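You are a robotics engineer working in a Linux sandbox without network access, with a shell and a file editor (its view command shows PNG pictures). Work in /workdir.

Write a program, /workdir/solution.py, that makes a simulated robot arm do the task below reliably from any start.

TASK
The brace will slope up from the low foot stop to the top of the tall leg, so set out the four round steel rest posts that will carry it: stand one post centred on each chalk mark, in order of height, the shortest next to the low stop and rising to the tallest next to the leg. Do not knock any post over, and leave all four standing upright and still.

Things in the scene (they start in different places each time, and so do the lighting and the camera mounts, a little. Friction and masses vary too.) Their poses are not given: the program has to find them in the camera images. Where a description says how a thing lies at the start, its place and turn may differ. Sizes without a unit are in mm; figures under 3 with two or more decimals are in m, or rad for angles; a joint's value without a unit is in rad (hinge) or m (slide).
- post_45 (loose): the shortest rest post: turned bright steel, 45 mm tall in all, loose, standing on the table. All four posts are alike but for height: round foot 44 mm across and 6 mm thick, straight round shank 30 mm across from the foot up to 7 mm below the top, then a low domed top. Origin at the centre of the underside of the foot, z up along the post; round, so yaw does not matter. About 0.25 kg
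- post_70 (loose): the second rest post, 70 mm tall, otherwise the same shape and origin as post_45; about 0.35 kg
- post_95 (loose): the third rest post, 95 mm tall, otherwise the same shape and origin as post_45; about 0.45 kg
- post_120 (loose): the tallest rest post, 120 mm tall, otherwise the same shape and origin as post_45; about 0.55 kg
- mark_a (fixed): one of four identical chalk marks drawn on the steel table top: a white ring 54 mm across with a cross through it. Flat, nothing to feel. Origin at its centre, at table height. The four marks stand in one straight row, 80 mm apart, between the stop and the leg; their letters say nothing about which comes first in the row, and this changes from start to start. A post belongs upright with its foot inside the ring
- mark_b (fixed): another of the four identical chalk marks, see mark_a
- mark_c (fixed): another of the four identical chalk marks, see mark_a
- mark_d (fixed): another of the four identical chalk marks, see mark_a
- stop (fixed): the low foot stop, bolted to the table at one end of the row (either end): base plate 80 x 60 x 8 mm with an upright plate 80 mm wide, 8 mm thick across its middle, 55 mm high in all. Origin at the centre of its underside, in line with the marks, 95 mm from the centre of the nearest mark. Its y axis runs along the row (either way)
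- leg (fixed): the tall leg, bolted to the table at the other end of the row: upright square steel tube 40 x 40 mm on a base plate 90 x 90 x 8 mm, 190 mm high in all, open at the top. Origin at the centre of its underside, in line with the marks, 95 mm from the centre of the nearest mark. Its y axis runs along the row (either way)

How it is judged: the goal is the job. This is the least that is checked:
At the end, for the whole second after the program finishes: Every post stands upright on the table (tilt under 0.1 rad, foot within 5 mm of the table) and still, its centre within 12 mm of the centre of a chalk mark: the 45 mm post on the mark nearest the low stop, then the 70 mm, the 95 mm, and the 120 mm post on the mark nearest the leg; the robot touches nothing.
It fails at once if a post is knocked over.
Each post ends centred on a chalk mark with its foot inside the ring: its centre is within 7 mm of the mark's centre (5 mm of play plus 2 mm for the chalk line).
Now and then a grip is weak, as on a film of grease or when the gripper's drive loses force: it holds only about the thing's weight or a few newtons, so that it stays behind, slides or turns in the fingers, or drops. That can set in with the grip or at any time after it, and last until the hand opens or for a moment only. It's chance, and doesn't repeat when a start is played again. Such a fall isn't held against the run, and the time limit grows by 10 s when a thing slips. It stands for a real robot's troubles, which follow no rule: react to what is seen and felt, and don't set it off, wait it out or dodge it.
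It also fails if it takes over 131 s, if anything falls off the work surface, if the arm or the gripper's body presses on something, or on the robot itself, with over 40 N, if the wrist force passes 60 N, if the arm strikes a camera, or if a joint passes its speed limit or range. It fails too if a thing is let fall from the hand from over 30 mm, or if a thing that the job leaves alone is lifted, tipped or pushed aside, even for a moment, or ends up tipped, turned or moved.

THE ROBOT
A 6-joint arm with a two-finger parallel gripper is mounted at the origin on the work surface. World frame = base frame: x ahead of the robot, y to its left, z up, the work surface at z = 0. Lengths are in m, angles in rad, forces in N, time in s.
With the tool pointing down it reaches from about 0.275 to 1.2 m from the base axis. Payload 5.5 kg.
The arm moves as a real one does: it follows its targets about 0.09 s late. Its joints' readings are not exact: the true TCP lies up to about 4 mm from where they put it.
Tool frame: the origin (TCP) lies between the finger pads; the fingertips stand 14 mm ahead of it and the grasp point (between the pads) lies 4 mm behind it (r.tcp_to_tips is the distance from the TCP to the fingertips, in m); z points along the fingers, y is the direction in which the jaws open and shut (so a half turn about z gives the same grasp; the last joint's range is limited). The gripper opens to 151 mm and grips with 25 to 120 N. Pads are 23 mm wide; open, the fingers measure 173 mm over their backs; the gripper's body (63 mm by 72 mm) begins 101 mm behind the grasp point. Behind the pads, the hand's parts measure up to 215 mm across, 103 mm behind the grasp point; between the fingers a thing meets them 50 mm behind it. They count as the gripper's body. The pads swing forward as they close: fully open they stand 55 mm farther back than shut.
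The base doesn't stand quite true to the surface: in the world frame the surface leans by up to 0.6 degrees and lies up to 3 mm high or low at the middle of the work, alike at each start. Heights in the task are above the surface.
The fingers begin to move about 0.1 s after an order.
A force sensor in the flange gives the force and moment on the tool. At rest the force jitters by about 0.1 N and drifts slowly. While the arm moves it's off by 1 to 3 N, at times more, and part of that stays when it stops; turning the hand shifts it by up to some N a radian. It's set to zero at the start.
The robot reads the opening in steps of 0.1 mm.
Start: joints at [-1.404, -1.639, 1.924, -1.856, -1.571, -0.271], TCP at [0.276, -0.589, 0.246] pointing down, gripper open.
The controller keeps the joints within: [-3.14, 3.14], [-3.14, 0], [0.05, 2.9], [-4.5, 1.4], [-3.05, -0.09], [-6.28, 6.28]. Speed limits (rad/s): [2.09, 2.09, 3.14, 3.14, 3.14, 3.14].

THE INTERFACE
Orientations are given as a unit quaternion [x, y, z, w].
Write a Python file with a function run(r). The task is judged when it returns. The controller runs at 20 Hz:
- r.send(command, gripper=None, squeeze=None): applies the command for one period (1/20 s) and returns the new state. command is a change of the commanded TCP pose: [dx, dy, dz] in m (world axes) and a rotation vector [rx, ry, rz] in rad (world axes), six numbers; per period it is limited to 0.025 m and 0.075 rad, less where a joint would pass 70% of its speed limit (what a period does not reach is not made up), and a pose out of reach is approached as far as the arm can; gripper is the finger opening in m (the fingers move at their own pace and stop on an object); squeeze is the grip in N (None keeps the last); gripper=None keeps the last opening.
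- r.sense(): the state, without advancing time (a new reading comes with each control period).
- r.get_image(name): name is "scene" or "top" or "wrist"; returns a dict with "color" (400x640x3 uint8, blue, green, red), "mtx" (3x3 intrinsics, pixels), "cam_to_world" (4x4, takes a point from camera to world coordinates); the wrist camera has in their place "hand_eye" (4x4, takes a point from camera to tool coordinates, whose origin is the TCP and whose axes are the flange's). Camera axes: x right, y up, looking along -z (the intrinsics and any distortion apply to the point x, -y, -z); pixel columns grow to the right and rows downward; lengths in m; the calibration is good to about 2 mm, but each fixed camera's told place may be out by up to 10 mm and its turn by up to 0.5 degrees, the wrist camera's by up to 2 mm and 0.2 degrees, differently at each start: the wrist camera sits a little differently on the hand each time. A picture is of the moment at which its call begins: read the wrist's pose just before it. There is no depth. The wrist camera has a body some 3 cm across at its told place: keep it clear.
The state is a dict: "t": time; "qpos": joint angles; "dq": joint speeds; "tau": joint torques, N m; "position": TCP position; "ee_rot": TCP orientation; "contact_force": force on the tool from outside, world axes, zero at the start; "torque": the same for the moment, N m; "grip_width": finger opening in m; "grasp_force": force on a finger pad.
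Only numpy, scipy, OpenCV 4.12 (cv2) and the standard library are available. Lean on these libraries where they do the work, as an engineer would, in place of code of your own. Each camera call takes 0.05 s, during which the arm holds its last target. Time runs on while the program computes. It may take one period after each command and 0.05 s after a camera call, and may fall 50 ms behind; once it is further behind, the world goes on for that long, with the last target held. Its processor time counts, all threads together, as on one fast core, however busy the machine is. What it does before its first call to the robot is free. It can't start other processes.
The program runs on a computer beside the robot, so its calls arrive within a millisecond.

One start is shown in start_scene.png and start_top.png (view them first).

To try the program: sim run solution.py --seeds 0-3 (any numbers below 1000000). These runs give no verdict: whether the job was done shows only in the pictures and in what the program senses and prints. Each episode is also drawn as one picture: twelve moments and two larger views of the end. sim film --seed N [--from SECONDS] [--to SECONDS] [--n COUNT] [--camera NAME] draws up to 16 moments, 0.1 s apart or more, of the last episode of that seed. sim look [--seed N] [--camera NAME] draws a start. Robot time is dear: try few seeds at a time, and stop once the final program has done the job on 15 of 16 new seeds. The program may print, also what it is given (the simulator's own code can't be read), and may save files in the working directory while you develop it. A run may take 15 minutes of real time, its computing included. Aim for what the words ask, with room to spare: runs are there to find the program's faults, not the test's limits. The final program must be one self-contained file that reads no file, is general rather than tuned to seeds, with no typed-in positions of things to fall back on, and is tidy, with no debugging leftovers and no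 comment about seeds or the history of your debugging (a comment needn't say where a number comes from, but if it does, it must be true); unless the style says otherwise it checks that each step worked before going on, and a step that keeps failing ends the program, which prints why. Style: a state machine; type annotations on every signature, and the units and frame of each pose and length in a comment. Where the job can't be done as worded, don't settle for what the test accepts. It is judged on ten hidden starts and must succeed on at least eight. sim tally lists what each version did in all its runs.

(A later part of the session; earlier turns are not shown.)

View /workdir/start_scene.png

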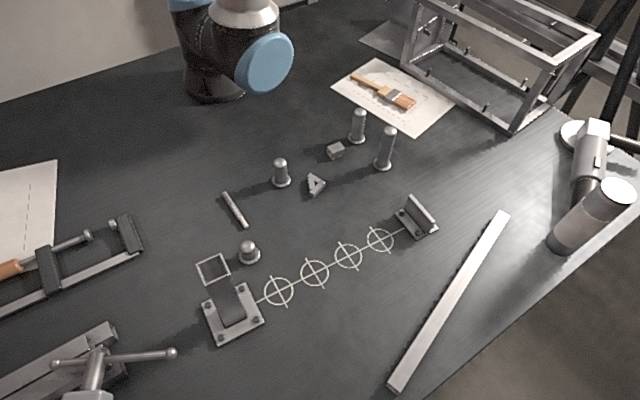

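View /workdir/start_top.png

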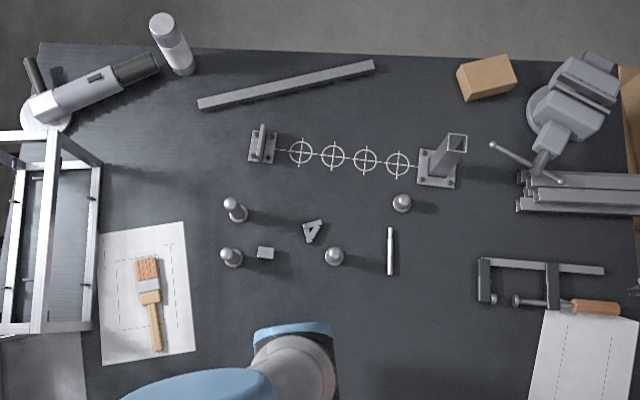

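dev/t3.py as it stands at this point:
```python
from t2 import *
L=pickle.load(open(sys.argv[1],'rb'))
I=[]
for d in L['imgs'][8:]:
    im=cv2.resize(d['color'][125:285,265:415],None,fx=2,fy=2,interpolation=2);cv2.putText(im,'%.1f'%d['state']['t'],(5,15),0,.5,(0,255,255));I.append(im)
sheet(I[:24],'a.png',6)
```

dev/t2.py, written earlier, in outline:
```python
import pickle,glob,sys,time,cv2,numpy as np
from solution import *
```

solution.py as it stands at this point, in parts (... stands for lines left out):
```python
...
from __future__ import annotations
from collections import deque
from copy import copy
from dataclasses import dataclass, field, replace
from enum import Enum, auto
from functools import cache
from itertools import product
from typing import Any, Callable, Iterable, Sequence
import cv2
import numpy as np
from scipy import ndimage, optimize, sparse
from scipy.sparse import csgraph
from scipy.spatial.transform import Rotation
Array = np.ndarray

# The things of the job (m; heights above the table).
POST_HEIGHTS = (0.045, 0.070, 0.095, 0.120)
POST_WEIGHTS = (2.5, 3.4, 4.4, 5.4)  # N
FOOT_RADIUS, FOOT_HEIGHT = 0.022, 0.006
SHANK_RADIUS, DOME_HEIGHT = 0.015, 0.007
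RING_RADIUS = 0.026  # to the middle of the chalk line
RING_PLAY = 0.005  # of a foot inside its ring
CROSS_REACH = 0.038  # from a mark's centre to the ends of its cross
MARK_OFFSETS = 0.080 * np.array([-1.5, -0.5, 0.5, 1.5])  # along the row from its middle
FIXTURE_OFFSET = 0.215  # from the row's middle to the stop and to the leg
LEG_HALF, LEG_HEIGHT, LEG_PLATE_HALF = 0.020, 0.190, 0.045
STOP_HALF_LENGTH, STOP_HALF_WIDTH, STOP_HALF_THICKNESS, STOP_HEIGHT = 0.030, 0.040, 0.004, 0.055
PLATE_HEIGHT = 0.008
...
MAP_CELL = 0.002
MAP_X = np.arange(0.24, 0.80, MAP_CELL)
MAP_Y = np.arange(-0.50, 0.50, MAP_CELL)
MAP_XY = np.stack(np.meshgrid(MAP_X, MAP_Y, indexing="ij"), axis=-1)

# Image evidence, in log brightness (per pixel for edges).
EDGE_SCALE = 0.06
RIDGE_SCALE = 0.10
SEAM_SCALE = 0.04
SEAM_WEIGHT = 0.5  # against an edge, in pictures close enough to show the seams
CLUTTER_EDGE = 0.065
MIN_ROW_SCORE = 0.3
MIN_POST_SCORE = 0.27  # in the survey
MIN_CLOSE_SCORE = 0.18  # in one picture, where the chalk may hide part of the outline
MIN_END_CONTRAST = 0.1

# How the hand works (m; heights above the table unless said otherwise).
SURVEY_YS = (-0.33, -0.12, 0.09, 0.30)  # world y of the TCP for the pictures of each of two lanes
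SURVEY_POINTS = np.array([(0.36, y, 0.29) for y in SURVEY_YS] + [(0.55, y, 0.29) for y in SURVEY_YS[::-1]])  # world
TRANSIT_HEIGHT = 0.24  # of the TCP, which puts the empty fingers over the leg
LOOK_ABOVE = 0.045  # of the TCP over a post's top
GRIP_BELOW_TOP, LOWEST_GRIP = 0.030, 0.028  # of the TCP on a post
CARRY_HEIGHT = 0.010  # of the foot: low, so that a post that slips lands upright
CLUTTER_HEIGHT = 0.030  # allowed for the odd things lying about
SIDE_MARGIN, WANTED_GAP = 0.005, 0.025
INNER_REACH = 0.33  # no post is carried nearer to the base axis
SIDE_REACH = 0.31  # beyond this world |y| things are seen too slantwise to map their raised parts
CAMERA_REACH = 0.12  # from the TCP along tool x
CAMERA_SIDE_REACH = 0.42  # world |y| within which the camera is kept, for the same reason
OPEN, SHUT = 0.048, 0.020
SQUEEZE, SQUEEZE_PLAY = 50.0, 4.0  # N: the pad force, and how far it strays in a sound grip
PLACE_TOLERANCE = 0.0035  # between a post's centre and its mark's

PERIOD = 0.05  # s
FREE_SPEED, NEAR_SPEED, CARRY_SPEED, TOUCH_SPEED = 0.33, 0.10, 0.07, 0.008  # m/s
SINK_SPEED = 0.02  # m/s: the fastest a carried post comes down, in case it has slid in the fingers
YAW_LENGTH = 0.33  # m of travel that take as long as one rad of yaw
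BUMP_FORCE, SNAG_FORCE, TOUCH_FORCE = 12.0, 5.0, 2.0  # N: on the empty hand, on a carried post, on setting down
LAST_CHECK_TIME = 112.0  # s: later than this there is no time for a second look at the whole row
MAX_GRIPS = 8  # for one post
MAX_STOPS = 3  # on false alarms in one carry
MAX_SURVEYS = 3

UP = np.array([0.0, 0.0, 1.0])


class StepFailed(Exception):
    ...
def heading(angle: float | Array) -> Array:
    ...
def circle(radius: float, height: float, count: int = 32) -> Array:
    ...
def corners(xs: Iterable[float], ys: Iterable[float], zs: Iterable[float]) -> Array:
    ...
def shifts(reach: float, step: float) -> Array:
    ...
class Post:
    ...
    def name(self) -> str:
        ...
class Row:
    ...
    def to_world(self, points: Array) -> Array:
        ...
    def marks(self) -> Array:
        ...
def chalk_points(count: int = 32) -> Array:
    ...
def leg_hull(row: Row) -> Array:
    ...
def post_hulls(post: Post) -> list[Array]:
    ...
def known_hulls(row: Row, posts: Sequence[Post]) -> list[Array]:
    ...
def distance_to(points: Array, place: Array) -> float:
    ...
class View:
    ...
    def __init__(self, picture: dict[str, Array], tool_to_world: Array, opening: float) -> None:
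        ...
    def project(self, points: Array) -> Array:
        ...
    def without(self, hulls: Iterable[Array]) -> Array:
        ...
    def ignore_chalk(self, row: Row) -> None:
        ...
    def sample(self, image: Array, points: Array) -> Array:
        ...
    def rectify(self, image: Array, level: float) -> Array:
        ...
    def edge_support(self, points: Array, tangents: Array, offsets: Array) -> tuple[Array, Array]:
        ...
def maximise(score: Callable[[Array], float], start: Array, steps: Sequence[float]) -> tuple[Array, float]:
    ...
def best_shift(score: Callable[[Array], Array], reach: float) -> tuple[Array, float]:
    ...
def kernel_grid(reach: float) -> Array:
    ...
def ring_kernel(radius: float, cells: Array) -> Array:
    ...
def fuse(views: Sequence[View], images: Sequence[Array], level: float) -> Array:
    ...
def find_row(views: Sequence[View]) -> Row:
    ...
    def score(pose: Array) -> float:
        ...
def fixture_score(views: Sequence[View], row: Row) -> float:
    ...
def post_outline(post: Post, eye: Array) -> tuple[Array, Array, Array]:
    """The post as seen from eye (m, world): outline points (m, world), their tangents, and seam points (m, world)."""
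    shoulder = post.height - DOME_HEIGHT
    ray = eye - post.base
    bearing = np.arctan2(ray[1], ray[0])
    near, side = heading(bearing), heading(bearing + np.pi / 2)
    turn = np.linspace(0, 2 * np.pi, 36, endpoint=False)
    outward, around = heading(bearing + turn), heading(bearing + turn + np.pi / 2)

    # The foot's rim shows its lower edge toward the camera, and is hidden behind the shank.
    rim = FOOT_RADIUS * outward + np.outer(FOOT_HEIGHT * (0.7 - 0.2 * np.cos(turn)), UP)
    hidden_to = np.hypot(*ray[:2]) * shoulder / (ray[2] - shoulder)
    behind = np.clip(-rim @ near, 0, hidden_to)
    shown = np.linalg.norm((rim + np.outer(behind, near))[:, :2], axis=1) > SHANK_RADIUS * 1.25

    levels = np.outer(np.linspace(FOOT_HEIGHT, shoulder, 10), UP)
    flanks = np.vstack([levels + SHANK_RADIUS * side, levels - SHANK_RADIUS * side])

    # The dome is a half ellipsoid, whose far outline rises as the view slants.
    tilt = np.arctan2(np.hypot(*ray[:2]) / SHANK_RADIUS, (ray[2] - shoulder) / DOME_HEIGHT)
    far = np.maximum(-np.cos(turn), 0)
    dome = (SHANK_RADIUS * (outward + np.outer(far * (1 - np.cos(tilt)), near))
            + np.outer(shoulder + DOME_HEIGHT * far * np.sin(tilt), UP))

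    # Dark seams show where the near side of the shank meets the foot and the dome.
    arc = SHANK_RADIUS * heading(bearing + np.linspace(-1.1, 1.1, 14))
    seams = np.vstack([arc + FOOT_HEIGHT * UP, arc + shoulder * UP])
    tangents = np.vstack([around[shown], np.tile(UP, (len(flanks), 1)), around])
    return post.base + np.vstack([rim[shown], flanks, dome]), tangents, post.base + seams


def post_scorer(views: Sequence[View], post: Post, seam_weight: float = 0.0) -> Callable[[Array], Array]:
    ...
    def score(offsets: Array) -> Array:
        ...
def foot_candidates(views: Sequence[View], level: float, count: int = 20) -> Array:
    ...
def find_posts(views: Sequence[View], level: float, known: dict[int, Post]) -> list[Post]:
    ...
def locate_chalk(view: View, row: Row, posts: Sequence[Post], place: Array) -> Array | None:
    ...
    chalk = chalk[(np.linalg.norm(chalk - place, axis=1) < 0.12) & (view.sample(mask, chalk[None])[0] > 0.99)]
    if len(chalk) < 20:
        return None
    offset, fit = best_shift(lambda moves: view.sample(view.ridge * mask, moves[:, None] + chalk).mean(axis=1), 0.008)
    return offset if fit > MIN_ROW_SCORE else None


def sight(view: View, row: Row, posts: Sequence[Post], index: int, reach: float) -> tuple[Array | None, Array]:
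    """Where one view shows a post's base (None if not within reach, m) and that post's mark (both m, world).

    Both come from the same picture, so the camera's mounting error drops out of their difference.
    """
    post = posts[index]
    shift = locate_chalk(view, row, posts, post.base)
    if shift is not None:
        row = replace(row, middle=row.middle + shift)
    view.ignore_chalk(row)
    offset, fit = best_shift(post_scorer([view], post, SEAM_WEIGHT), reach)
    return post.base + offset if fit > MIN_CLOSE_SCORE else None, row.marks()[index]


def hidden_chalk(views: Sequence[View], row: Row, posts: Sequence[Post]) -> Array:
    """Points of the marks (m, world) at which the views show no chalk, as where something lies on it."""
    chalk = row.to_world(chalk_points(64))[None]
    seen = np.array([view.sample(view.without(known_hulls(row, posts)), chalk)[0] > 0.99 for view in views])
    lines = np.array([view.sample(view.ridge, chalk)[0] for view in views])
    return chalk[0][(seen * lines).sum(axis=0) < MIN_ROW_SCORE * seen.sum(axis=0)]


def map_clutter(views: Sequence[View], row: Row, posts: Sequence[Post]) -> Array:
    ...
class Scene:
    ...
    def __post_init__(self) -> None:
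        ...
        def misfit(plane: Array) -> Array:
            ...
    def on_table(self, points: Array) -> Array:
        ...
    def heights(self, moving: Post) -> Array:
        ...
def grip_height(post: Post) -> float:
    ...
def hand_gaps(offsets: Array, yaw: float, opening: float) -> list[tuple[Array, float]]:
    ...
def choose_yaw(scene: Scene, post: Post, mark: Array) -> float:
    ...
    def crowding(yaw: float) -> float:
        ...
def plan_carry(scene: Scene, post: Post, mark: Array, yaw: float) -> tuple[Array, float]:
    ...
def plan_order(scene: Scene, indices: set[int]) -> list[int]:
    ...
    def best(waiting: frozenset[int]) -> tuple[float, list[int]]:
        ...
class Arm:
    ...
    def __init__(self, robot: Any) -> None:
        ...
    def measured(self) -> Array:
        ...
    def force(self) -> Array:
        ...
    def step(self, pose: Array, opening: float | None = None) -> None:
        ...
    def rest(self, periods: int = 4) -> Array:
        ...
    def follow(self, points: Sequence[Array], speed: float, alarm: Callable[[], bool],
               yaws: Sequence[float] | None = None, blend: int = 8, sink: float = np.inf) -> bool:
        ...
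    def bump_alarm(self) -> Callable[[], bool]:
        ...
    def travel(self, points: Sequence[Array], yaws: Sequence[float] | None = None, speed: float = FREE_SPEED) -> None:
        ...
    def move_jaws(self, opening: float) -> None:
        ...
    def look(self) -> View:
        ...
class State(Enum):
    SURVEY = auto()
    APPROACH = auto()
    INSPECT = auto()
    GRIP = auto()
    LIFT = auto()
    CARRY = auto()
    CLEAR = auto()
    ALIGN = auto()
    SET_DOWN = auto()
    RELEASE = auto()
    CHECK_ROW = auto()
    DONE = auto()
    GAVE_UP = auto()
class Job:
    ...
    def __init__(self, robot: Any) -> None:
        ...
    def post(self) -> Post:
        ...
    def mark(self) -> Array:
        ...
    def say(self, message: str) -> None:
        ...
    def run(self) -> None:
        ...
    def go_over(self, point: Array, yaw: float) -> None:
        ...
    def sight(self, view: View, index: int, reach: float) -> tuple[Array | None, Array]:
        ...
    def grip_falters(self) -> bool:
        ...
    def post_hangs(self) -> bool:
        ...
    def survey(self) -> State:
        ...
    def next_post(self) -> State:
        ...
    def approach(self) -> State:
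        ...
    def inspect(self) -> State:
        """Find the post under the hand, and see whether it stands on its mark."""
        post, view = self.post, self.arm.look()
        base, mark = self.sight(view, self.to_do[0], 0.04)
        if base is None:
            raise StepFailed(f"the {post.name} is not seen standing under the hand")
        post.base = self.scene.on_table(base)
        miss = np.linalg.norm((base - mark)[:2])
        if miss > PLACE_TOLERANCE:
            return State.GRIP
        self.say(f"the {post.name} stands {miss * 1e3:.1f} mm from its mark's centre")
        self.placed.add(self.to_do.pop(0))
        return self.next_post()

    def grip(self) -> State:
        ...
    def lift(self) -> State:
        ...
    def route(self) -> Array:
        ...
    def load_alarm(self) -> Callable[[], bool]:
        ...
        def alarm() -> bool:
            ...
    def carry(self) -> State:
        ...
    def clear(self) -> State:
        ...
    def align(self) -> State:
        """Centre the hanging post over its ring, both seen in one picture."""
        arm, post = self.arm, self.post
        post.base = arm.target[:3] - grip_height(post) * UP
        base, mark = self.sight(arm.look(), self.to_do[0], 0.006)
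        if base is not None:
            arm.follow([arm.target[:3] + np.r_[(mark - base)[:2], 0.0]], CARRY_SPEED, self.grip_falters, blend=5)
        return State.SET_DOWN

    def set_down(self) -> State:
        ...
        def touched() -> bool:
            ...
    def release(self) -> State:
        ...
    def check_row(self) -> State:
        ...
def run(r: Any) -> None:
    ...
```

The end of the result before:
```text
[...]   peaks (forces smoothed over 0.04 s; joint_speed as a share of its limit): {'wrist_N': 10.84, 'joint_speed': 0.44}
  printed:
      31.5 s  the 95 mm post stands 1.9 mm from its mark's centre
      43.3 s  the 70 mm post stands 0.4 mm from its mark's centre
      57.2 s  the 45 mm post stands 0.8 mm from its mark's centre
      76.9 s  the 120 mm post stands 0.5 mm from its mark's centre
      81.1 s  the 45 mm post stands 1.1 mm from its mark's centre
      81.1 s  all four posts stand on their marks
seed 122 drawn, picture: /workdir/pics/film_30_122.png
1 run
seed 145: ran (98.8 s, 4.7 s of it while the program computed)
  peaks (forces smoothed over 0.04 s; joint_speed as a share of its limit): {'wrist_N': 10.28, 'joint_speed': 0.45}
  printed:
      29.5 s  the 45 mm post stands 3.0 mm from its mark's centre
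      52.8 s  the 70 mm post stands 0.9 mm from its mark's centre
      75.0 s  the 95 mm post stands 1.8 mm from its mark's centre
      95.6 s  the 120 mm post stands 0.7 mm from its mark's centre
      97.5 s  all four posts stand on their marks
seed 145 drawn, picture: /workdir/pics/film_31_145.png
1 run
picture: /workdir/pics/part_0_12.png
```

```bash
cd /workdir; sim run solution.py --seeds 200-207; python3 -c "
import cv2;print(cv2.imread('pics/part_0_12.png').shape)"
```

View /workdir/pics/part_0_12.png

```text
seed 200: ran (67.83 s, 2.08 s of it while the program computed)
  peaks (forces smoothed over 0.04 s; joint_speed as a share of its limit): {'wrist_N': 10.85, 'joint_speed': 0.44}
  printed:
      28.8 s  the 120 mm post stands 0.8 mm from its mark's centre
      41.1 s  the 45 mm post stands 1.3 mm from its mark's centre
      46.0 s  the grip does not hold the 95 mm post
      64.8 s  the 95 mm post stands 1.7 mm from its mark's centre
      66.5 s  the 70 mm post was not set out: a loose thing, which is to be left alone, lies on its mark
      66.5 s  giving up: the job is not done
seed 201: ran (80.39 s, 4.39 s of it while the program computed)
  peaks (forces smoothed over 0.04 s; joint_speed as a share of its limit): {'wrist_N': 9.52, 'joint_speed': 0.44}
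  printed:
      27.7 s  the 95 mm post stands 0.5 mm from its mark's centre
      40.3 s  the 70 mm post stands 1.9 mm from its mark's centre
      59.4 s  the 45 mm post stands 1.0 mm from its mark's centre
      74.8 s  the 120 mm post stands 0.4 mm from its mark's centre
      79.0 s  the 45 mm post stands 0.6 mm from its mark's centre
      79.0 s  all four posts stand on their marks
seed 202: ran (81.2 s, 4.45 s of it while the program computed)
  peaks (forces smoothed over 0.04 s; joint_speed as a share of its limit): {'wrist_N': 9.51, 'joint_speed': 0.44}
  printed:
      79.8 s  the 45 mm post is still not on its mark after 8 grips
      79.8 s  giving up: the job is not done
seed 203: ran (95.35 s, 4.4 s of it while the program computed)
  peaks (forces smoothed over 0.04 s; joint_speed as a share of its limit): {'wrist_N': 9.52, 'joint_speed': 0.44}
  printed:
      38.4 s  the 45 mm post stands 0.5 mm from its mark's centre
      50.9 s  the 120 mm post stands 1.0 mm from its mark's centre
      73.1 s  the 70 mm post stands 1.0 mm from its mark's centre
      92.3 s  the 95 mm post stands 0.7 mm from its mark's centre
      94.0 s  all four posts stand on their marks
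seed 204: ran (83.49 s, 4.49 s of it while the program computed)
  peaks (forces smoothed over 0.04 s; joint_speed as a share of its limit): {'wrist_N': 9.59, 'joint_speed': 0.49}
  printed:
      28.2 s  the 45 mm post stands 2.1 mm from its mark's centre
      43.2 s  the 120 mm post stands 0.9 mm from its mark's centre
      48.1 s  the grip does not hold the 95 mm post
      66.9 s  the 95 mm post stands 0.7 mm from its mark's centre
      79.9 s  the 70 mm post stands 2.0 mm from its mark's centre
      82.1 s  all four posts stand on their marks
seed 205: ran (92.12 s, 4.17 s of it while the program computed)
  peaks (forces smoothed over 0.04 s; joint_speed as a share of its limit): {'wrist_N': 9.68, 'joint_speed': 0.44}
  printed:
      28.4 s  the 45 mm post stands 0.4 mm from its mark's centre
      48.7 s  the 70 mm post stands 1.4 mm from its mark's centre
      70.2 s  the 120 mm post stands 2.8 mm from its mark's centre
      88.8 s  the 95 mm post stands 0.7 mm from its mark's centre
      90.8 s  all four posts stand on their marks
seed 206: ran (79.16 s, 4.61 s of it while the program computed)
  peaks (forces smoothed over 0.04 s; joint_speed as a share of its limit): {'wrist_N': 10.19, 'joint_speed': 0.44}
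  printed:
      28.1 s  the 70 mm post stands 0.4 mm from its mark's centre
      42.3 s  the 45 mm post stands 0.4 mm from its mark's centre
      46.7 s  the grip does not hold the 95 mm post
      58.8 s  the 95 mm post stands 0.7 mm from its mark's centre
      76.0 s  the 120 mm post stands 1.5 mm from its mark's centre
      77.8 s  all four posts stand on their marks
seed 207: ran (82.88 s, 4.53 s of it while the program computed)
  peaks (forces smoothed over 0.04 s; joint_speed as a share of its limit): {'wrist_N': 9.7, 'joint_speed': 0.44}
  printed:
      27.9 s  the 45 mm post stands 1.5 mm from its mark's centre
      43.6 s  the 70 mm post stands 0.7 mm from its mark's centre
      60.8 s  the 120 mm post stands 0.7 mm from its mark's centre
      79.6 s  the 95 mm post stands 0.9 mm from its mark's centre
      81.5 s  all four posts stand on their marks
seed 200 drawn, picture: /workdir/pics/film_39_200.png
seed 201 drawn, picture: /workdir/pics/film_39_201.png
seed 202 drawn, picture: /workdir/pics/film_39_202.png
seed 203 drawn, picture: /workdir/pics/film_39_203.png
seed 204 drawn, picture: /workdir/pics/film_39_204.png
seed 205 drawn, picture: /workdir/pics/film_39_205.png
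seed 206 drawn, picture: /workdir/pics/film_39_206.png
seed 207 drawn, picture: /workdir/pics/film_39_207.png
8 run
(450, 1200, 3)
```

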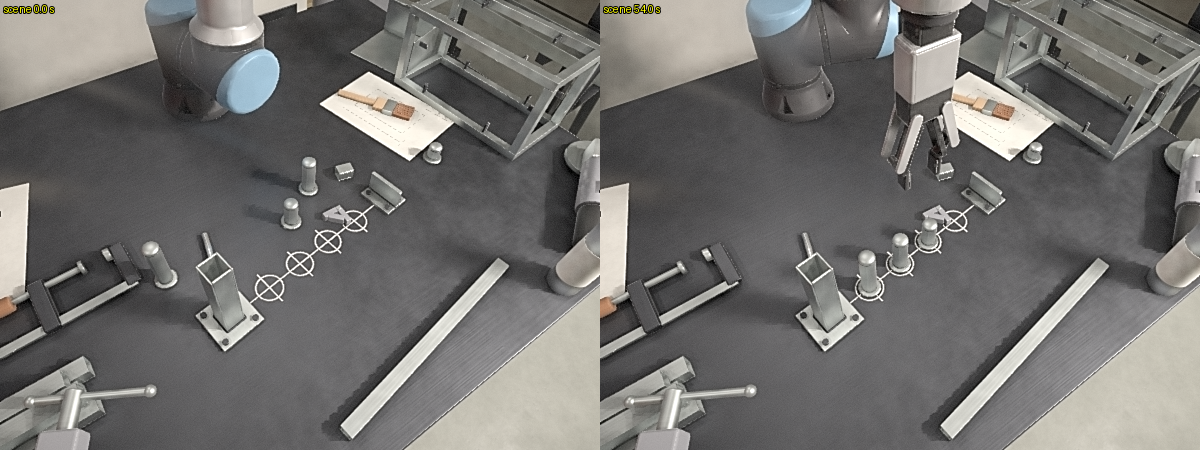

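```bash
cd /workdir; sed 's/^    return post.base + offset if fit > MIN_CLOSE/    print("sight",index,post.base*1e3,offset*1e3,round(fit,2),None if shift is None else shift*1e3,(post.base+offset-row.marks()[index])*1e3)\n&/; s/^MAX_GRIPS = 8/MAX_GRIPS = 3/' solution.py | cat - dev/wrap.py > dev/logged.py; sim run dev/logged.py --seeds 202; python3 dev/t3.py data/run_*; cp $(sim film --seed 200 --from 0 --to 0.1 --n 1 --camera top | awk '{print $2}') b.png
```

View /workdir/a.png

View /workdir/pics/film_39_200.png

```text
seed 202: ran (44.32 s, 4.47 s of it while the program computed)
  peaks (forces smoothed over 0.04 s; joint_speed as a share of its limit): {'wrist_N': 9.27, 'joint_speed': 0.44}
  printed:
    sight 0 [514.    33.93  -1.55] [ 0.8 -1.   0. ] 0.38 [ 0.6 -0.2  0. ] [-98.6  116.19  -0.78]
    sight 0 [612.8  -83.05   9.33] [-0.6  0.6  0. ] 0.3 [1.  0.2 0. ] [-1.6   0.4  10.11]
    sight 0 [614.21 -83.37  -0.67] [5.6 6.8 0. ] 0.26 [0.8 0.2 0. ] [6.21 6.29 0.1 ]
    sight 0 [612.8  -83.05   9.33] [-6.6 -6.4  0. ] 0.31 [1.  0.2 0. ] [-7.6  -6.6  10.11]
    sight 0 [620.21 -76.37  -0.76] [-0.4  1.2  0. ] 0.28 [0.8 0.  0. ] [6.22 7.88 0.02]
    sight 0 [612.8  -83.05   9.33] [0.  3.4 0. ] 0.21 [1.  0.2 0. ] [-1.    3.2  10.11]
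    sight 0 [613.76 -86.23  -0.65] [-8.6 -6.   0. ] 0.23 [0.8 0.2 0. ] [-8.43 -9.38  0.13]
      43.0 s  the 45 mm post is still not on its mark after 3 grips
      43.0 s  giving up: the job is not done
    log 9641_756
seed 202 drawn, picture: /workdir/pics/film_40_202.png
1 run
```

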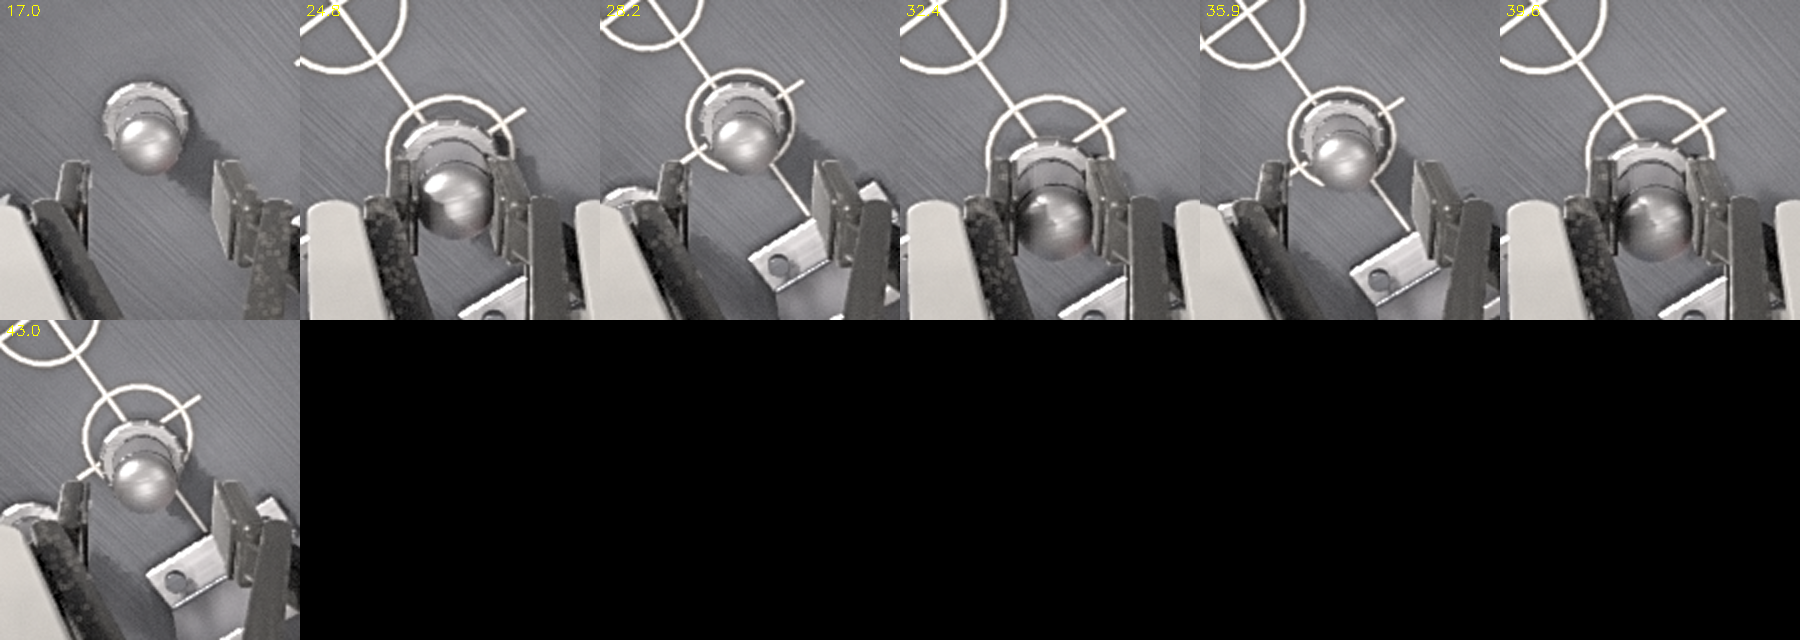

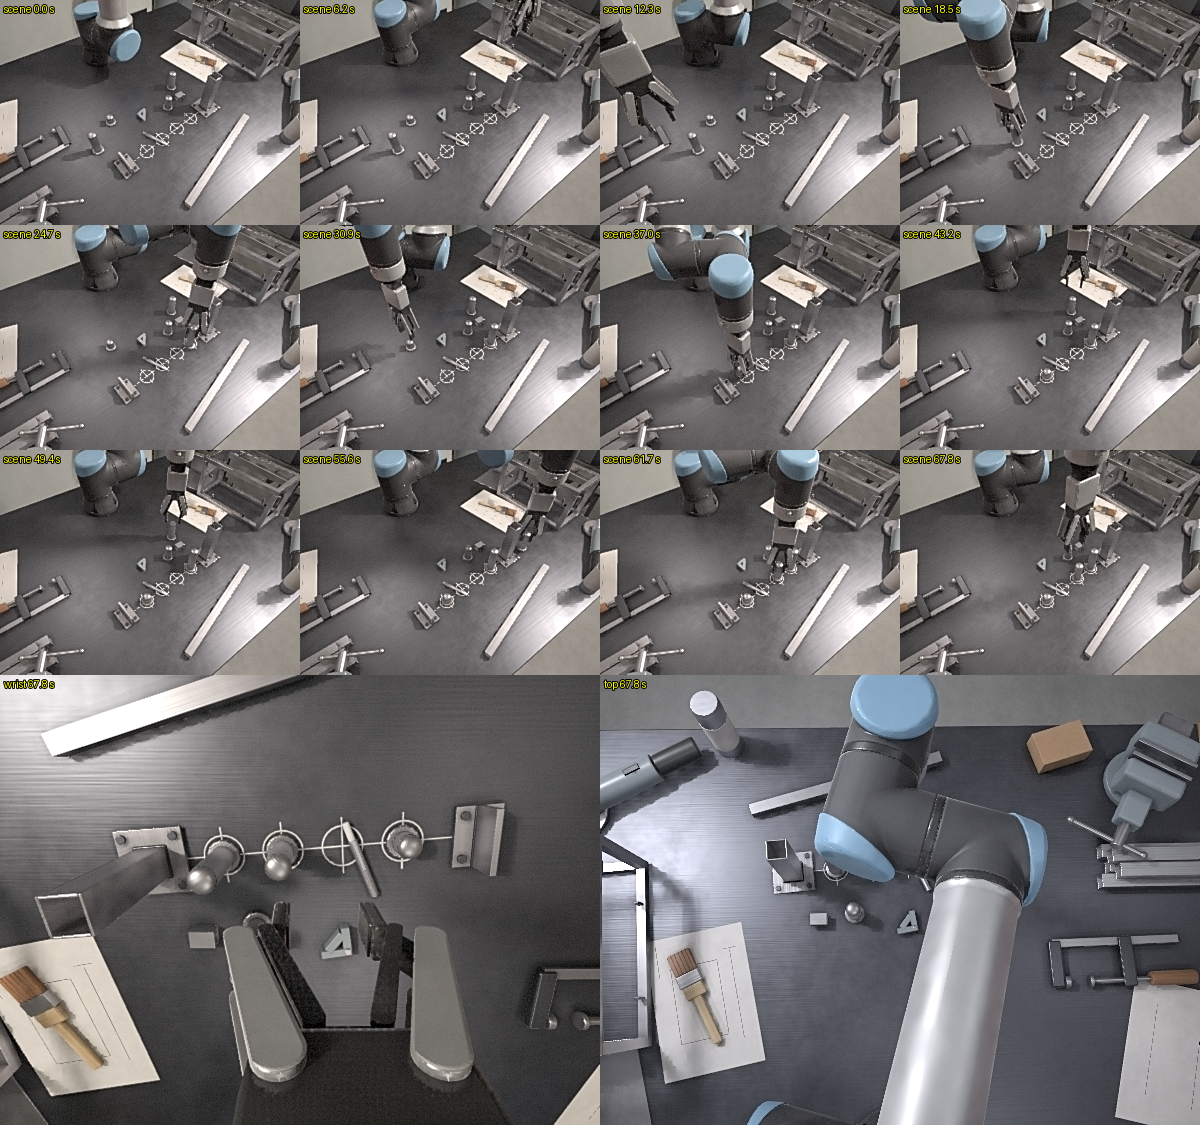

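```bash
cd /workdir; cat > dev/t9.py <<'E'
from t2 import *
np.set_printoptions(precision=1,suppress=True,linewidth=200)
def cover(v,row,post):
    ch=row.to_world(chalk_points(128));ch=ch[np.linalg.norm(ch-post.base,axis=1)<.07]
    ev=(v.sample(v.ridge,ch[None])[0]-.45)*v.sample(v.clear,ch[None])[0]
    m=np.zeros((400,640),np.float32)
    for h in post_hulls(post):cv2.fillConvexPoly(m,cv2.convexHull(np.round(v.project(h)*8).astype(np.int32)),1.,shift=3)
    return lambda o:-(v.sample(m,ch-o[:,None])*ev).sum(1)/128 if len(ch) else 0*o[:,0]
lams=(0,.15,.3,.6);res=[]
for f in sorted(glob.glob('data/old/run*')+glob.glob('data/run*')):
  if '3893' in f or '2127' in f: continue
  L=pickle.load(open(f,'rb'))['imgs'];V=[mk(d) for d in L[:8]]
  if '8b80' in f:L=L[:-24]
  row=find_row(V);posts=find_posts(V,row.middle[2],{});sc=Scene(row,posts,None);k=None
  for n,d in enumerate(L[8:]):
    s=d['state'];p=s['position'];z=p[2]-sc.on_table(p)[2];held=s['grip_width']<.035
    if z>.2:continue
    if not held:k=int(np.argmin(abs(np.array(POST_HEIGHTS)+LOOK_ABOVE-z)))
    post=Post(POST_HEIGHTS[k],0,sc.on_table(p))
    if np.linalg.norm(post.base-row.marks()[k])>.02:continue
    if held:post.base=p-grip_height(post)*UP
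    v=mk(d);sh=locate_chalk(v,row,[post],post.base);r2=replace(row,middle=row.middle+sh);v.ignore_chalk(r2)
    O=shifts(.015,.001);a=post_scorer([v],post,.5)(O);c=cover(v,r2,post)(O);near=np.linalg.norm(O,axis=1)<.005
    o=''
    mg=[]
    for l in lams:
        t=a+l*c;b=O[t.argmax()];far=np.linalg.norm(O-b,axis=1)>.004;mg.append(t[near].max()-t[np.linalg.norm(O,axis=1)>.006].max())
        o+=' | %s %.2f m%.2f'%(b[:2]*1e3,a[t.argmax()],t.max()-t[far].max())
    if '9641' not in f:res.append(mg)
    if '9641' in f or mg[0]<.06:print(f[-13:-9],'%.1f'%s['t'],k,'H' if held else ' ',o)
r=np.array(res);print(len(r),np.round(100*np.percentile(r,[0,5,25,50],axis=0)))
E
python3 dev/t9.py
```

```text
0593 44.7 0 H  | [4. 1.] 0.28 m0.02 | [4. 1.] 0.28 m0.02 | [4. 1.] 0.28 m0.02 | [4. 1.] 0.28 m0.03
0593 57.3 0 H  | [ 1. -2.] 0.27 m0.03 | [ 1. -2.] 0.27 m0.03 | [ 1. -2.] 0.27 m0.03 | [ 1. -2.] 0.27 m0.02
34f6 20.5 0 H  | [ -2. -10.] 0.31 m0.02 | [ -2. -10.] 0.31 m0.02 | [ -2. -10.] 0.31 m0.02 | [ -2. -10.] 0.31 m0.02
6515 31.8 0 H  | [-3.  0.] 0.31 m0.02 | [-3.  0.] 0.31 m0.03 | [-3.  0.] 0.31 m0.03 | [-3.  0.] 0.31 m0.04
ae9f 23.2 0 H  | [1. 1.] 0.37 m0.04 | [1. 1.] 0.37 m0.05 | [1. 1.] 0.37 m0.06 | [1. 1.] 0.37 m0.08
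_964 24.8 0 H  | [-1.  1.] 0.29 m0.07 | [-1.  1.] 0.29 m0.08 | [-1.  1.] 0.29 m0.08 | [-1.  1.] 0.29 m0.08
_964 28.2 0    | [5. 7.] 0.25 m0.05 | [5. 7.] 0.25 m0.03 | [5. 7.] 0.25 m0.00 | [ 0. -1.] 0.19 m0.05
_964 32.4 0 H  | [-7. -6.] 0.28 m0.06 | [-7. -6.] 0.28 m0.06 | [-7. -6.] 0.28 m0.06 | [-7. -6.] 0.28 m0.07
_964 35.9 0    | [0. 1.] 0.27 m0.06 | [0. 1.] 0.27 m0.02 | [-7. -7.] 0.21 m0.02 | [-7. -7.] 0.21 m0.07
_964 39.6 0 H  | [-7. -7.] 0.30 m0.10 | [-7. -7.] 0.30 m0.10 | [-7. -7.] 0.30 m0.10 | [-7. -7.] 0.30 m0.11
_964 43.0 0    | [-9. -6.] 0.22 m0.05 | [-9. -6.] 0.22 m0.05 | [-9. -6.] 0.22 m0.05 | [-8. -7.] 0.21 m0.04
94 [[-2. -2. -2. -2.]
 [ 6.  6.  7.  8.]
 [12. 14. 14. 14.]
 [16. 18. 19. 19.]]
```

```bash
cd /workdir; cat > dev/t10.py <<'E'
from t2 import *
I=[];J=[]
for f,ts in (('data/run_9641*',(17.0,24.8,28.2)),('data/old/run_34f6*',(20.5,)),('data/old/run_0593*',(44.7,))):
  L=pickle.load(open(glob.glob(f)[0],'rb'))['imgs'];V=[mk(d) for d in L[:8]]
  row=find_row(V);posts=find_posts(V,row.middle[2],{});sc=Scene(row,posts,None)
  for d in L:
    s=d['state'];p=s['position'];held=s['grip_width']<.035
    if min(abs(s['t']-t) for t in ts)>.06:continue
    post=Post(.045,0,p-grip_height(posts[0])*UP if held else sc.on_table(p));v=mk(d)
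    sh=locate_chalk(v,row,[post],post.base);v.ignore_chalk(replace(row,middle=row.middle+sh))
    post.base=post.base+best_shift(post_scorer([v],post,.5),.002)[0]
    im=d['color'].copy();im2=im.copy();im2[(v.gradient[...,0]==0)]=(120,60,0);im2[v.clear<.5]//=2
    z=lambda a:cv2.resize(a[155:250,303:378],None,fx=5,fy=5,interpolation=2)
    im=z(im);im2=z(im2);a,_,b=post_outline(post,v.eye)
    for pts,c in((a,(0,0,255)),(b,(0,255,0))):
        for q in (v.project(pts)-(303,155)+.5)*5-.5: cv2.circle(im2,tuple(np.round(q).astype(int)),2,c,-1)
    I.append(im);J.append(im2)
sheet(I+J,'a.png',len(I))
E
python3 dev/t10.py
```

View /workdir/a.png

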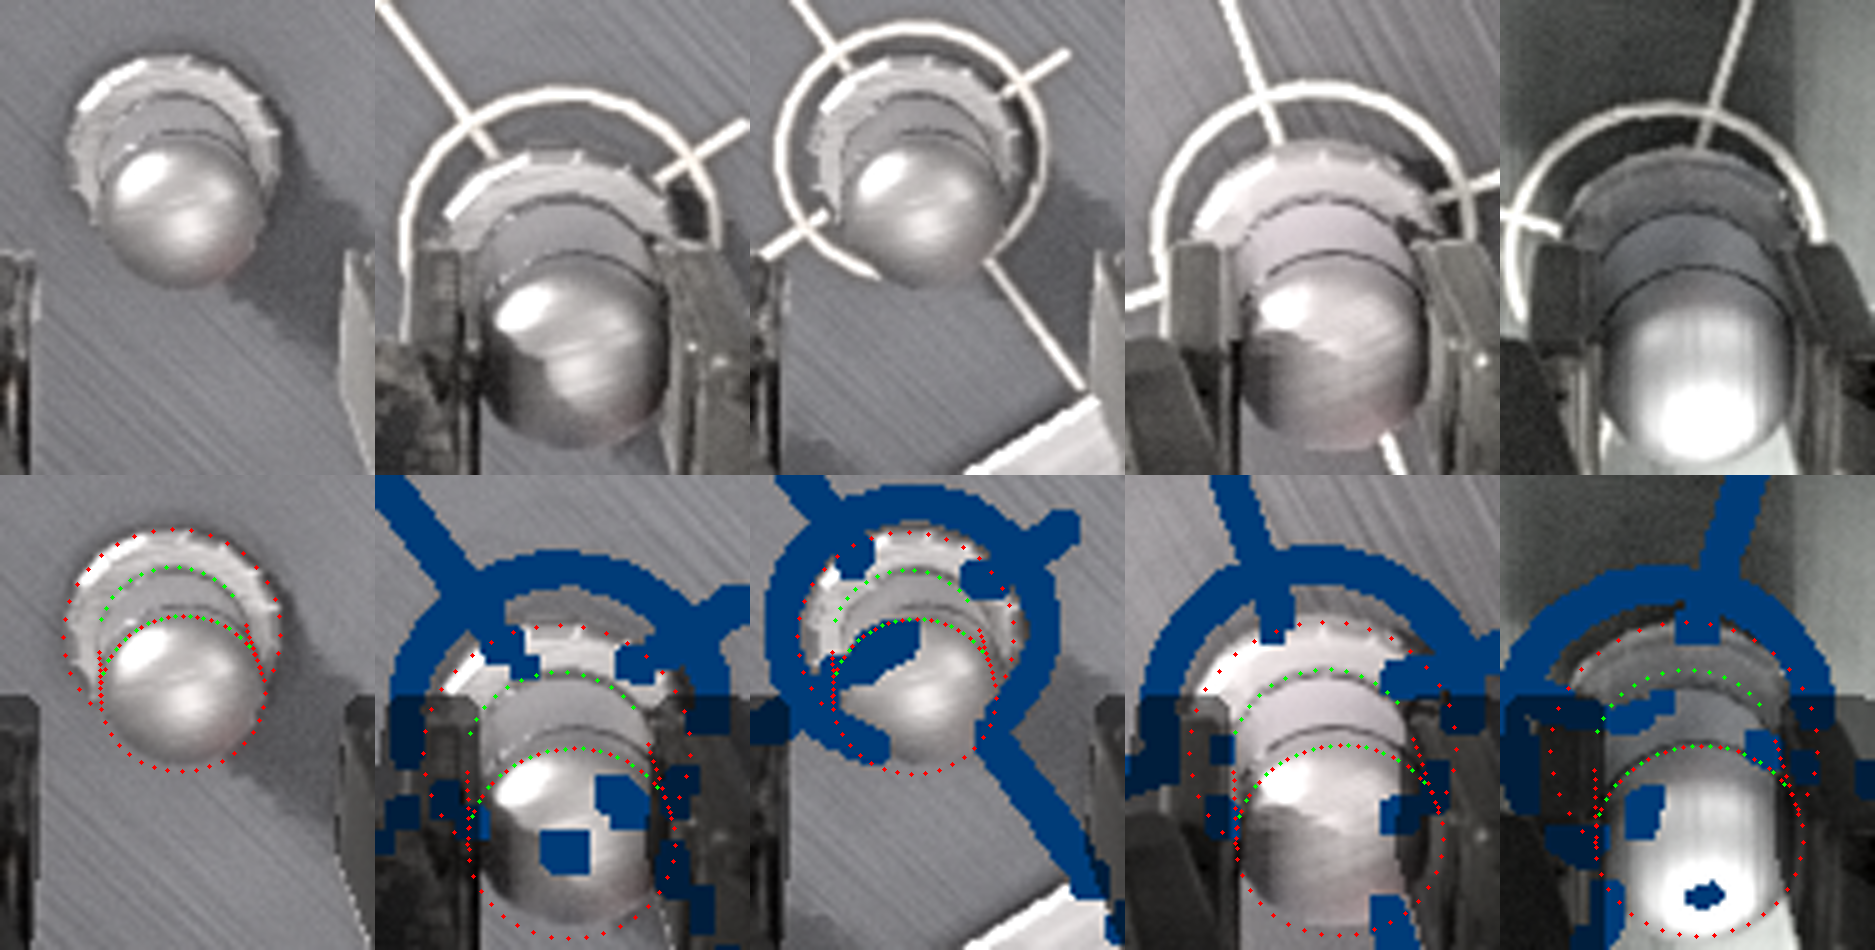

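```bash
cd /workdir; cat > dev/t11.py <<'E'
from t2 import *
import solution as S
np.set_printoptions(precision=3,suppress=True,linewidth=200)
data=[]
for f in sorted(glob.glob('data/old/run*')+glob.glob('data/run*')):
  if '3893' in f or '2127' in f: continue
  L=pickle.load(open(f,'rb'))['imgs'];V=[mk(d) for d in L[:8]]
  if '8b80' in f:L=L[:-24]
  if '9641' in f:L=L[:11]
  row=find_row(V);posts=find_posts(V,row.middle[2],{});sc=Scene(row,posts,None);k=None
  for d in L[8:]:
    s=d['state'];p=s['position'];z=p[2]-sc.on_table(p)[2];held=s['grip_width']<.035
    if z>.2:continue
    if not held:k=int(np.argmin(abs(np.array(POST_HEIGHTS)+LOOK_ABOVE-z)))
    post=Post(POST_HEIGHTS[k],0,p-grip_height(posts[k])*UP if held else sc.on_table(p))
    v=mk(d);sh=locate_chalk(v,row,[post],post.base)
    if sh is not None:v.ignore_chalk(replace(row,middle=row.middle+sh))
    data.append((k,v,post))
O=shifts(.005,.0005);print(len(data))
for dh in (5,7,8,9,10,11,12,13,15):
    S.DOME_HEIGHT=dh/1e3
    print(dh,[np.array([np.mean([post_scorer([v],p,w)(O).max() for k,v,p in data if k==kk]) for kk in range(4)]) for w in (0,.5)])
E
python3 dev/t11.py
```

```text
146
5 [array([0.295, 0.305, 0.332, 0.322]), array([0.351, 0.37 , 0.4  , 0.384])]
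7 [array([0.301, 0.31 , 0.34 , 0.329]), array([0.369, 0.389, 0.414, 0.401])]
8 [array([0.302, 0.31 , 0.341, 0.33 ]), array([0.377, 0.401, 0.422, 0.409])]
9 [array([0.302, 0.308, 0.34 , 0.33 ]), array([0.386, 0.407, 0.429, 0.414])]
10 [array([0.302, 0.306, 0.337, 0.327]), array([0.393, 0.409, 0.432, 0.415])]
11 [array([0.304, 0.304, 0.333, 0.324]), array([0.398, 0.408, 0.432, 0.415])]
12 [array([0.306, 0.303, 0.328, 0.319]), array([0.4  , 0.403, 0.43 , 0.41 ])]
13 [array([0.307, 0.303, 0.322, 0.315]), array([0.4  , 0.398, 0.423, 0.403])]
15 [array([0.31 , 0.299, 0.311, 0.304]), array([0.401, 0.384, 0.4  , 0.386])]
```

```bash
cd /workdir; python3 - <<'E'
s=open('dev/t11.py').read()
s=s[:s.index("O=shifts")].replace("data.append((k,v,post))","data.append((k,v,post,f[-13:-9],sh is not None and replace(row,middle=row.middle+sh)))")
s+='''
def cover(v,row,post):
    ch=row.to_world(chalk_points(128));ch=ch[np.linalg.norm(ch-post.base,axis=1)<.07]
    if not len(ch):return lambda o:0*o[:,0]
    ev=(v.sample(v.ridge,ch[None])[0]-.45)*v.sample(v.clear,ch[None])[0]
    m=np.zeros((400,640),np.float32)
    for h in post_hulls(post):cv2.fillConvexPoly(m,cv2.convexHull(np.round(v.project(h)*8).astype(np.int32)),1.,shift=3)
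    return lambda o:-(v.sample(m,ch-o[:,None])*ev).sum(1)/128
po=S.post_outline
O=shifts(.014,.001);r=np.linalg.norm(O,axis=1)
C=[cover(v,row,p)(O) if row else 0 for k,v,p,f,row in data]
for dh,ds,nearhalf in ((7,7,1),(7,9,1),(7,11,1),(7,12,1),(7,13,1),(7,15,1),(9,11,1),(11,11,1),(7,11,0),(7,13,0),(9,11,0),(9,13,0),(11,13,0)):
    S.DOME_HEIGHT=dh/1e3
    def out(post,eye):
        a,t,s=po(post,eye);s[14:,2]=post.base[2]+post.height-ds/1e3
        if not nearhalf:
            keep=np.ones(len(a),bool);keep[-36:]=np.cos(np.arange(36)*np.pi/18)<.5;a,t=a[keep],t[keep]
        return a,t,s
    S.post_outline=out
    A=[post_scorer([v],p,.5)(O) for k,v,p,f,_ in data];K=np.array([d[0] for d in data])
    b=np.array([a[r<.005].max() for a in A]);o=''
    for l in (0,.4):
        m=np.array([(a+l*c)[r<.005].max()-(a+l*c)[r>.0065].max() for a,c in zip(A,C)]);o+=str(np.sort(m)[:6].round(2))
    print(dh,ds,nearhalf,np.array([b[K==k].mean() for k in range(4)]),'%.2f'%b.min(),o)
'''
open('dev/t12.py','w').write(s)
E
python3 dev/t12.py
```

```text
7 7 1 [0.36  0.381 0.405 0.395] 0.20 [-0.05 -0.02  0.02  0.04  0.04  0.06][-0.02  0.01  0.03  0.05  0.06  0.07]
7 9 1 [0.38  0.396 0.421 0.413] 0.20 [-0.03  0.    0.05  0.06  0.07  0.07][0.   0.03 0.06 0.07 0.08 0.08]
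7 11 1 [0.386 0.399 0.431 0.418] 0.20 [-0.02  0.05  0.06  0.06  0.07  0.08][0.05 0.05 0.06 0.08 0.09 0.09]
7 12 1 [0.385 0.398 0.431 0.415] 0.20 [0.   0.04 0.05 0.06 0.07 0.07][0.05 0.06 0.06 0.06 0.07 0.08]
7 13 1 [0.377 0.396 0.431 0.41 ] 0.21 [0.01 0.01 0.02 0.04 0.06 0.06][0.02 0.02 0.05 0.07 0.07 0.08]
7 15 1 [0.361 0.381 0.418 0.396] 0.21 [0.   0.01 0.01 0.01 0.02 0.05][0.01 0.02 0.03 0.03 0.05 0.06]
9 11 1 [0.396 0.409 0.436 0.421] 0.21 [-0.01  0.04  0.07  0.08  0.09  0.09][0.05 0.05 0.07 0.07 0.09 0.1 ]
11 11 1 [0.382 0.397 0.424 0.407] 0.21 [-0.05  0.05  0.07  0.07  0.07  0.08][0.02 0.06 0.07 0.07 0.07 0.08]
7 11 0 [0.415 0.427 0.446 0.429] 0.23 [-0.03 -0.03  0.    0.04  0.05  0.06][-0.03 -0.02  0.06  0.06  0.07  0.07]
7 13 0 [0.41  0.425 0.447 0.423] 0.24 [-0.02 -0.01 -0.    0.02  0.03  0.04][-0.01  0.    0.01  0.03  0.04  0.06]
9 11 0 [0.424 0.437 0.453 0.435] 0.24 [-0.    0.01  0.04  0.05  0.05  0.06][-0.    0.05  0.06  0.06  0.07  0.08]
9 13 0 [0.43  0.438 0.46  0.433] 0.25 [0.04 0.05 0.07 0.07 0.07 0.07][0.04 0.07 0.08 0.08 0.08 0.09]
11 13 0 [0.435 0.44  0.463 0.437] 0.25 [0.05 0.05 0.05 0.05 0.07 0.1 ][0.05 0.06 0.06 0.1  0.1  0.1 ]
```

```bash
cd /workdir; python3 - <<'E'
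s=open('solution.py').read()
def rep(a,b):
    global s
    assert a in s,a
    s=s.replace(a,b)
rep("arc + shoulder * UP])","arc + (post.height - SEAM_BELOW_TOP) * UP])")
rep("meets the foot and the dome.","meets the foot, and just under the dome.")
rep("RING_RADIUS = 0.026","SEAM_BELOW_TOP = 0.011  # where a dark line round the shank shows in close pictures\nRING_RADIUS = 0.026")
rep("CLUTTER_EDGE =","COVER_WEIGHT = 0.4  # of chalk that shows, or does not, where a post would hide it\nSURPRISE_COST, SURPRISE_SHIFT = 0.04, 0.008  # score taken off a post this far (m) or more from where it should be\nCLUTTER_EDGE =")
rep('''def sight(view''','''def cover_scorer(view: View, row: Row, post: Post) -> Callable[[Array], Array]:
    """A function that scores how well the post, moved by each of some offsets (m, world), explains missing chalk."""
    count = 128
    chalk = row.to_world(chalk_points(count))
    chalk = chalk[np.argsort(np.linalg.norm(chalk - post.base, axis=1))[:2 * count]]
    missing = (0.45 - view.sample(view.ridge, chalk[None])) * view.sample(view.clear, chalk[None])
    silhouette = np.zeros_like(view.clear)
    for hull in post_hulls(post):
        cv2.fillConvexPoly(silhouette, cv2.convexHull(np.round(view.project(hull)).astype(np.int32)), 1.0)
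    return lambda offsets: (view.sample(silhouette, chalk - offsets[:, None]) * missing).sum(axis=1) / count


def sight(view''')
a=s.index("    offset, fit = best_shift(post_scorer([view]");b=s.index("def hidden_chalk")
s=s[:a]+'''    outline, cover = post_scorer([view], post, SEAM_WEIGHT), cover_scorer(view, row, post)

    def score(offsets: Array) -> Array:
        surprise = np.minimum(np.linalg.norm(offsets, axis=1) / SURPRISE_SHIFT, 1) ** 2
        return outline(offsets) + COVER_WEIGHT * cover(offsets) - SURPRISE_COST * surprise

    offset, _ = best_shift(score, reach)
    return post.base + offset if outline(offset[None])[0] > MIN_CLOSE_SCORE else None, row.marks()[index]


'''+s[b:]
rep("MIN_CLOSE_SCORE = 0.18","MIN_CLOSE_SCORE = 0.15")
rep("self.to_do[0], 0.006)","self.to_do[0], 0.012)")
rep("self.to_do[0], 0.04)","self.to_do[0], 0.03)")
open('solution.py','w').write(s)
s=open('dev/t11.py').read()
s=s[:s.index("O=shifts")].replace("  if '9641' in f:L=L[:11]\n","").replace("    if z>.2:continue\n",'''    if z>.2:
        if d is L[-1] or True:
            for i in range(4):
                ps=[replace(q,base=m) for q,m in zip(posts,row.marks())];b,m=sight(mk(d),row,ps,i,.01);fin.append(99 if b is None else np.linalg.norm((b-m)[:2])*1e3)
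        continue
''').replace("data=[]","data=[];fin=[]")
s=s[:s.index("    v=mk(d);sh")]+'''    t=time.time();b,m=sight(mk(d),row,[post]*4,k,.012 if held else .03);t=time.time()-t
    if b is None or np.linalg.norm(b-post.base)>.004 or '9641' in f:print(f[-13:-8],s['t'],k,held,None if b is None else ((b-post.base)*1e3,(b-m)*1e3),round(t,2))
print(np.sort(fin).round(1))
'''
open('dev/t13.py','w').write(s)
E
python3 dev/t13.py; sim run solution.py --seeds 202
```

```text
ae9f_ 62.1667 1 False (array([1.6, 4.6, 0. ]), array([-286.027,  219.86 ,   -2.862])) 0.07
_9641 16.9667 0 False (array([ 1.2, -0.8,  0. ]), array([-98.392, 116.433,  -0.421])) 0.07
_9641 24.8167 0 True (array([ 0.6, -0.2,  0. ]), array([-0.588, -0.322,  9.922])) 0.02
_9641 28.2167 0 False (array([ 0.2, -0.4,  0. ]), array([ 0.867, -0.932,  0.103])) 0.07
_9641 32.4167 0 True (array([-6.4, -6.4,  0. ]), array([-7.587, -6.519,  9.924])) 0.02
_9641 35.9167 0 False (array([-6.2, -6.4,  0. ]), array([0.474, 0.265, 0.019])) 0.07
_9641 39.5667 0 True (array([-7.6, -6.6,  0. ]), array([-8.78 , -6.721,  9.933])) 0.02
_9641 42.9667 0 False (array([-8.4, -6.8,  0. ]), array([ -8.179, -10.198,   0.128])) 0.07
[0.4 0.6 0.7 0.7 0.9 0.9 1.  1.  1.2 1.2 1.2 1.3 1.3 1.3 1.3 1.3 1.3 1.4 1.4 1.4 1.5 1.5 1.6 1.6 1.7 1.9 2.  2.  2.1 2.1 2.2 2.2 2.2 2.2 2.3 2.3 2.4 2.5 2.7 2.7 2.8 3.  3.1 3.8]
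seed 202: ran (77.27 s, 4.67 s of it while the program computed)
  peaks (forces smoothed over 0.04 s; joint_speed as a share of its limit): {'wrist_N': 9.27, 'joint_speed': 0.44}
  printed:
      28.1 s  the 45 mm post stands 0.2 mm from its mark's centre
      48.1 s  the 120 mm post stands 1.0 mm from its mark's centre
      60.1 s  the 70 mm post stands 1.3 mm from its mark's centre
      74.2 s  the 95 mm post stands 0.5 mm from its mark's centre
      75.9 s  all four posts stand on their marks
seed 202 drawn, picture: /workdir/pics/film_41_202.png
1 run
```

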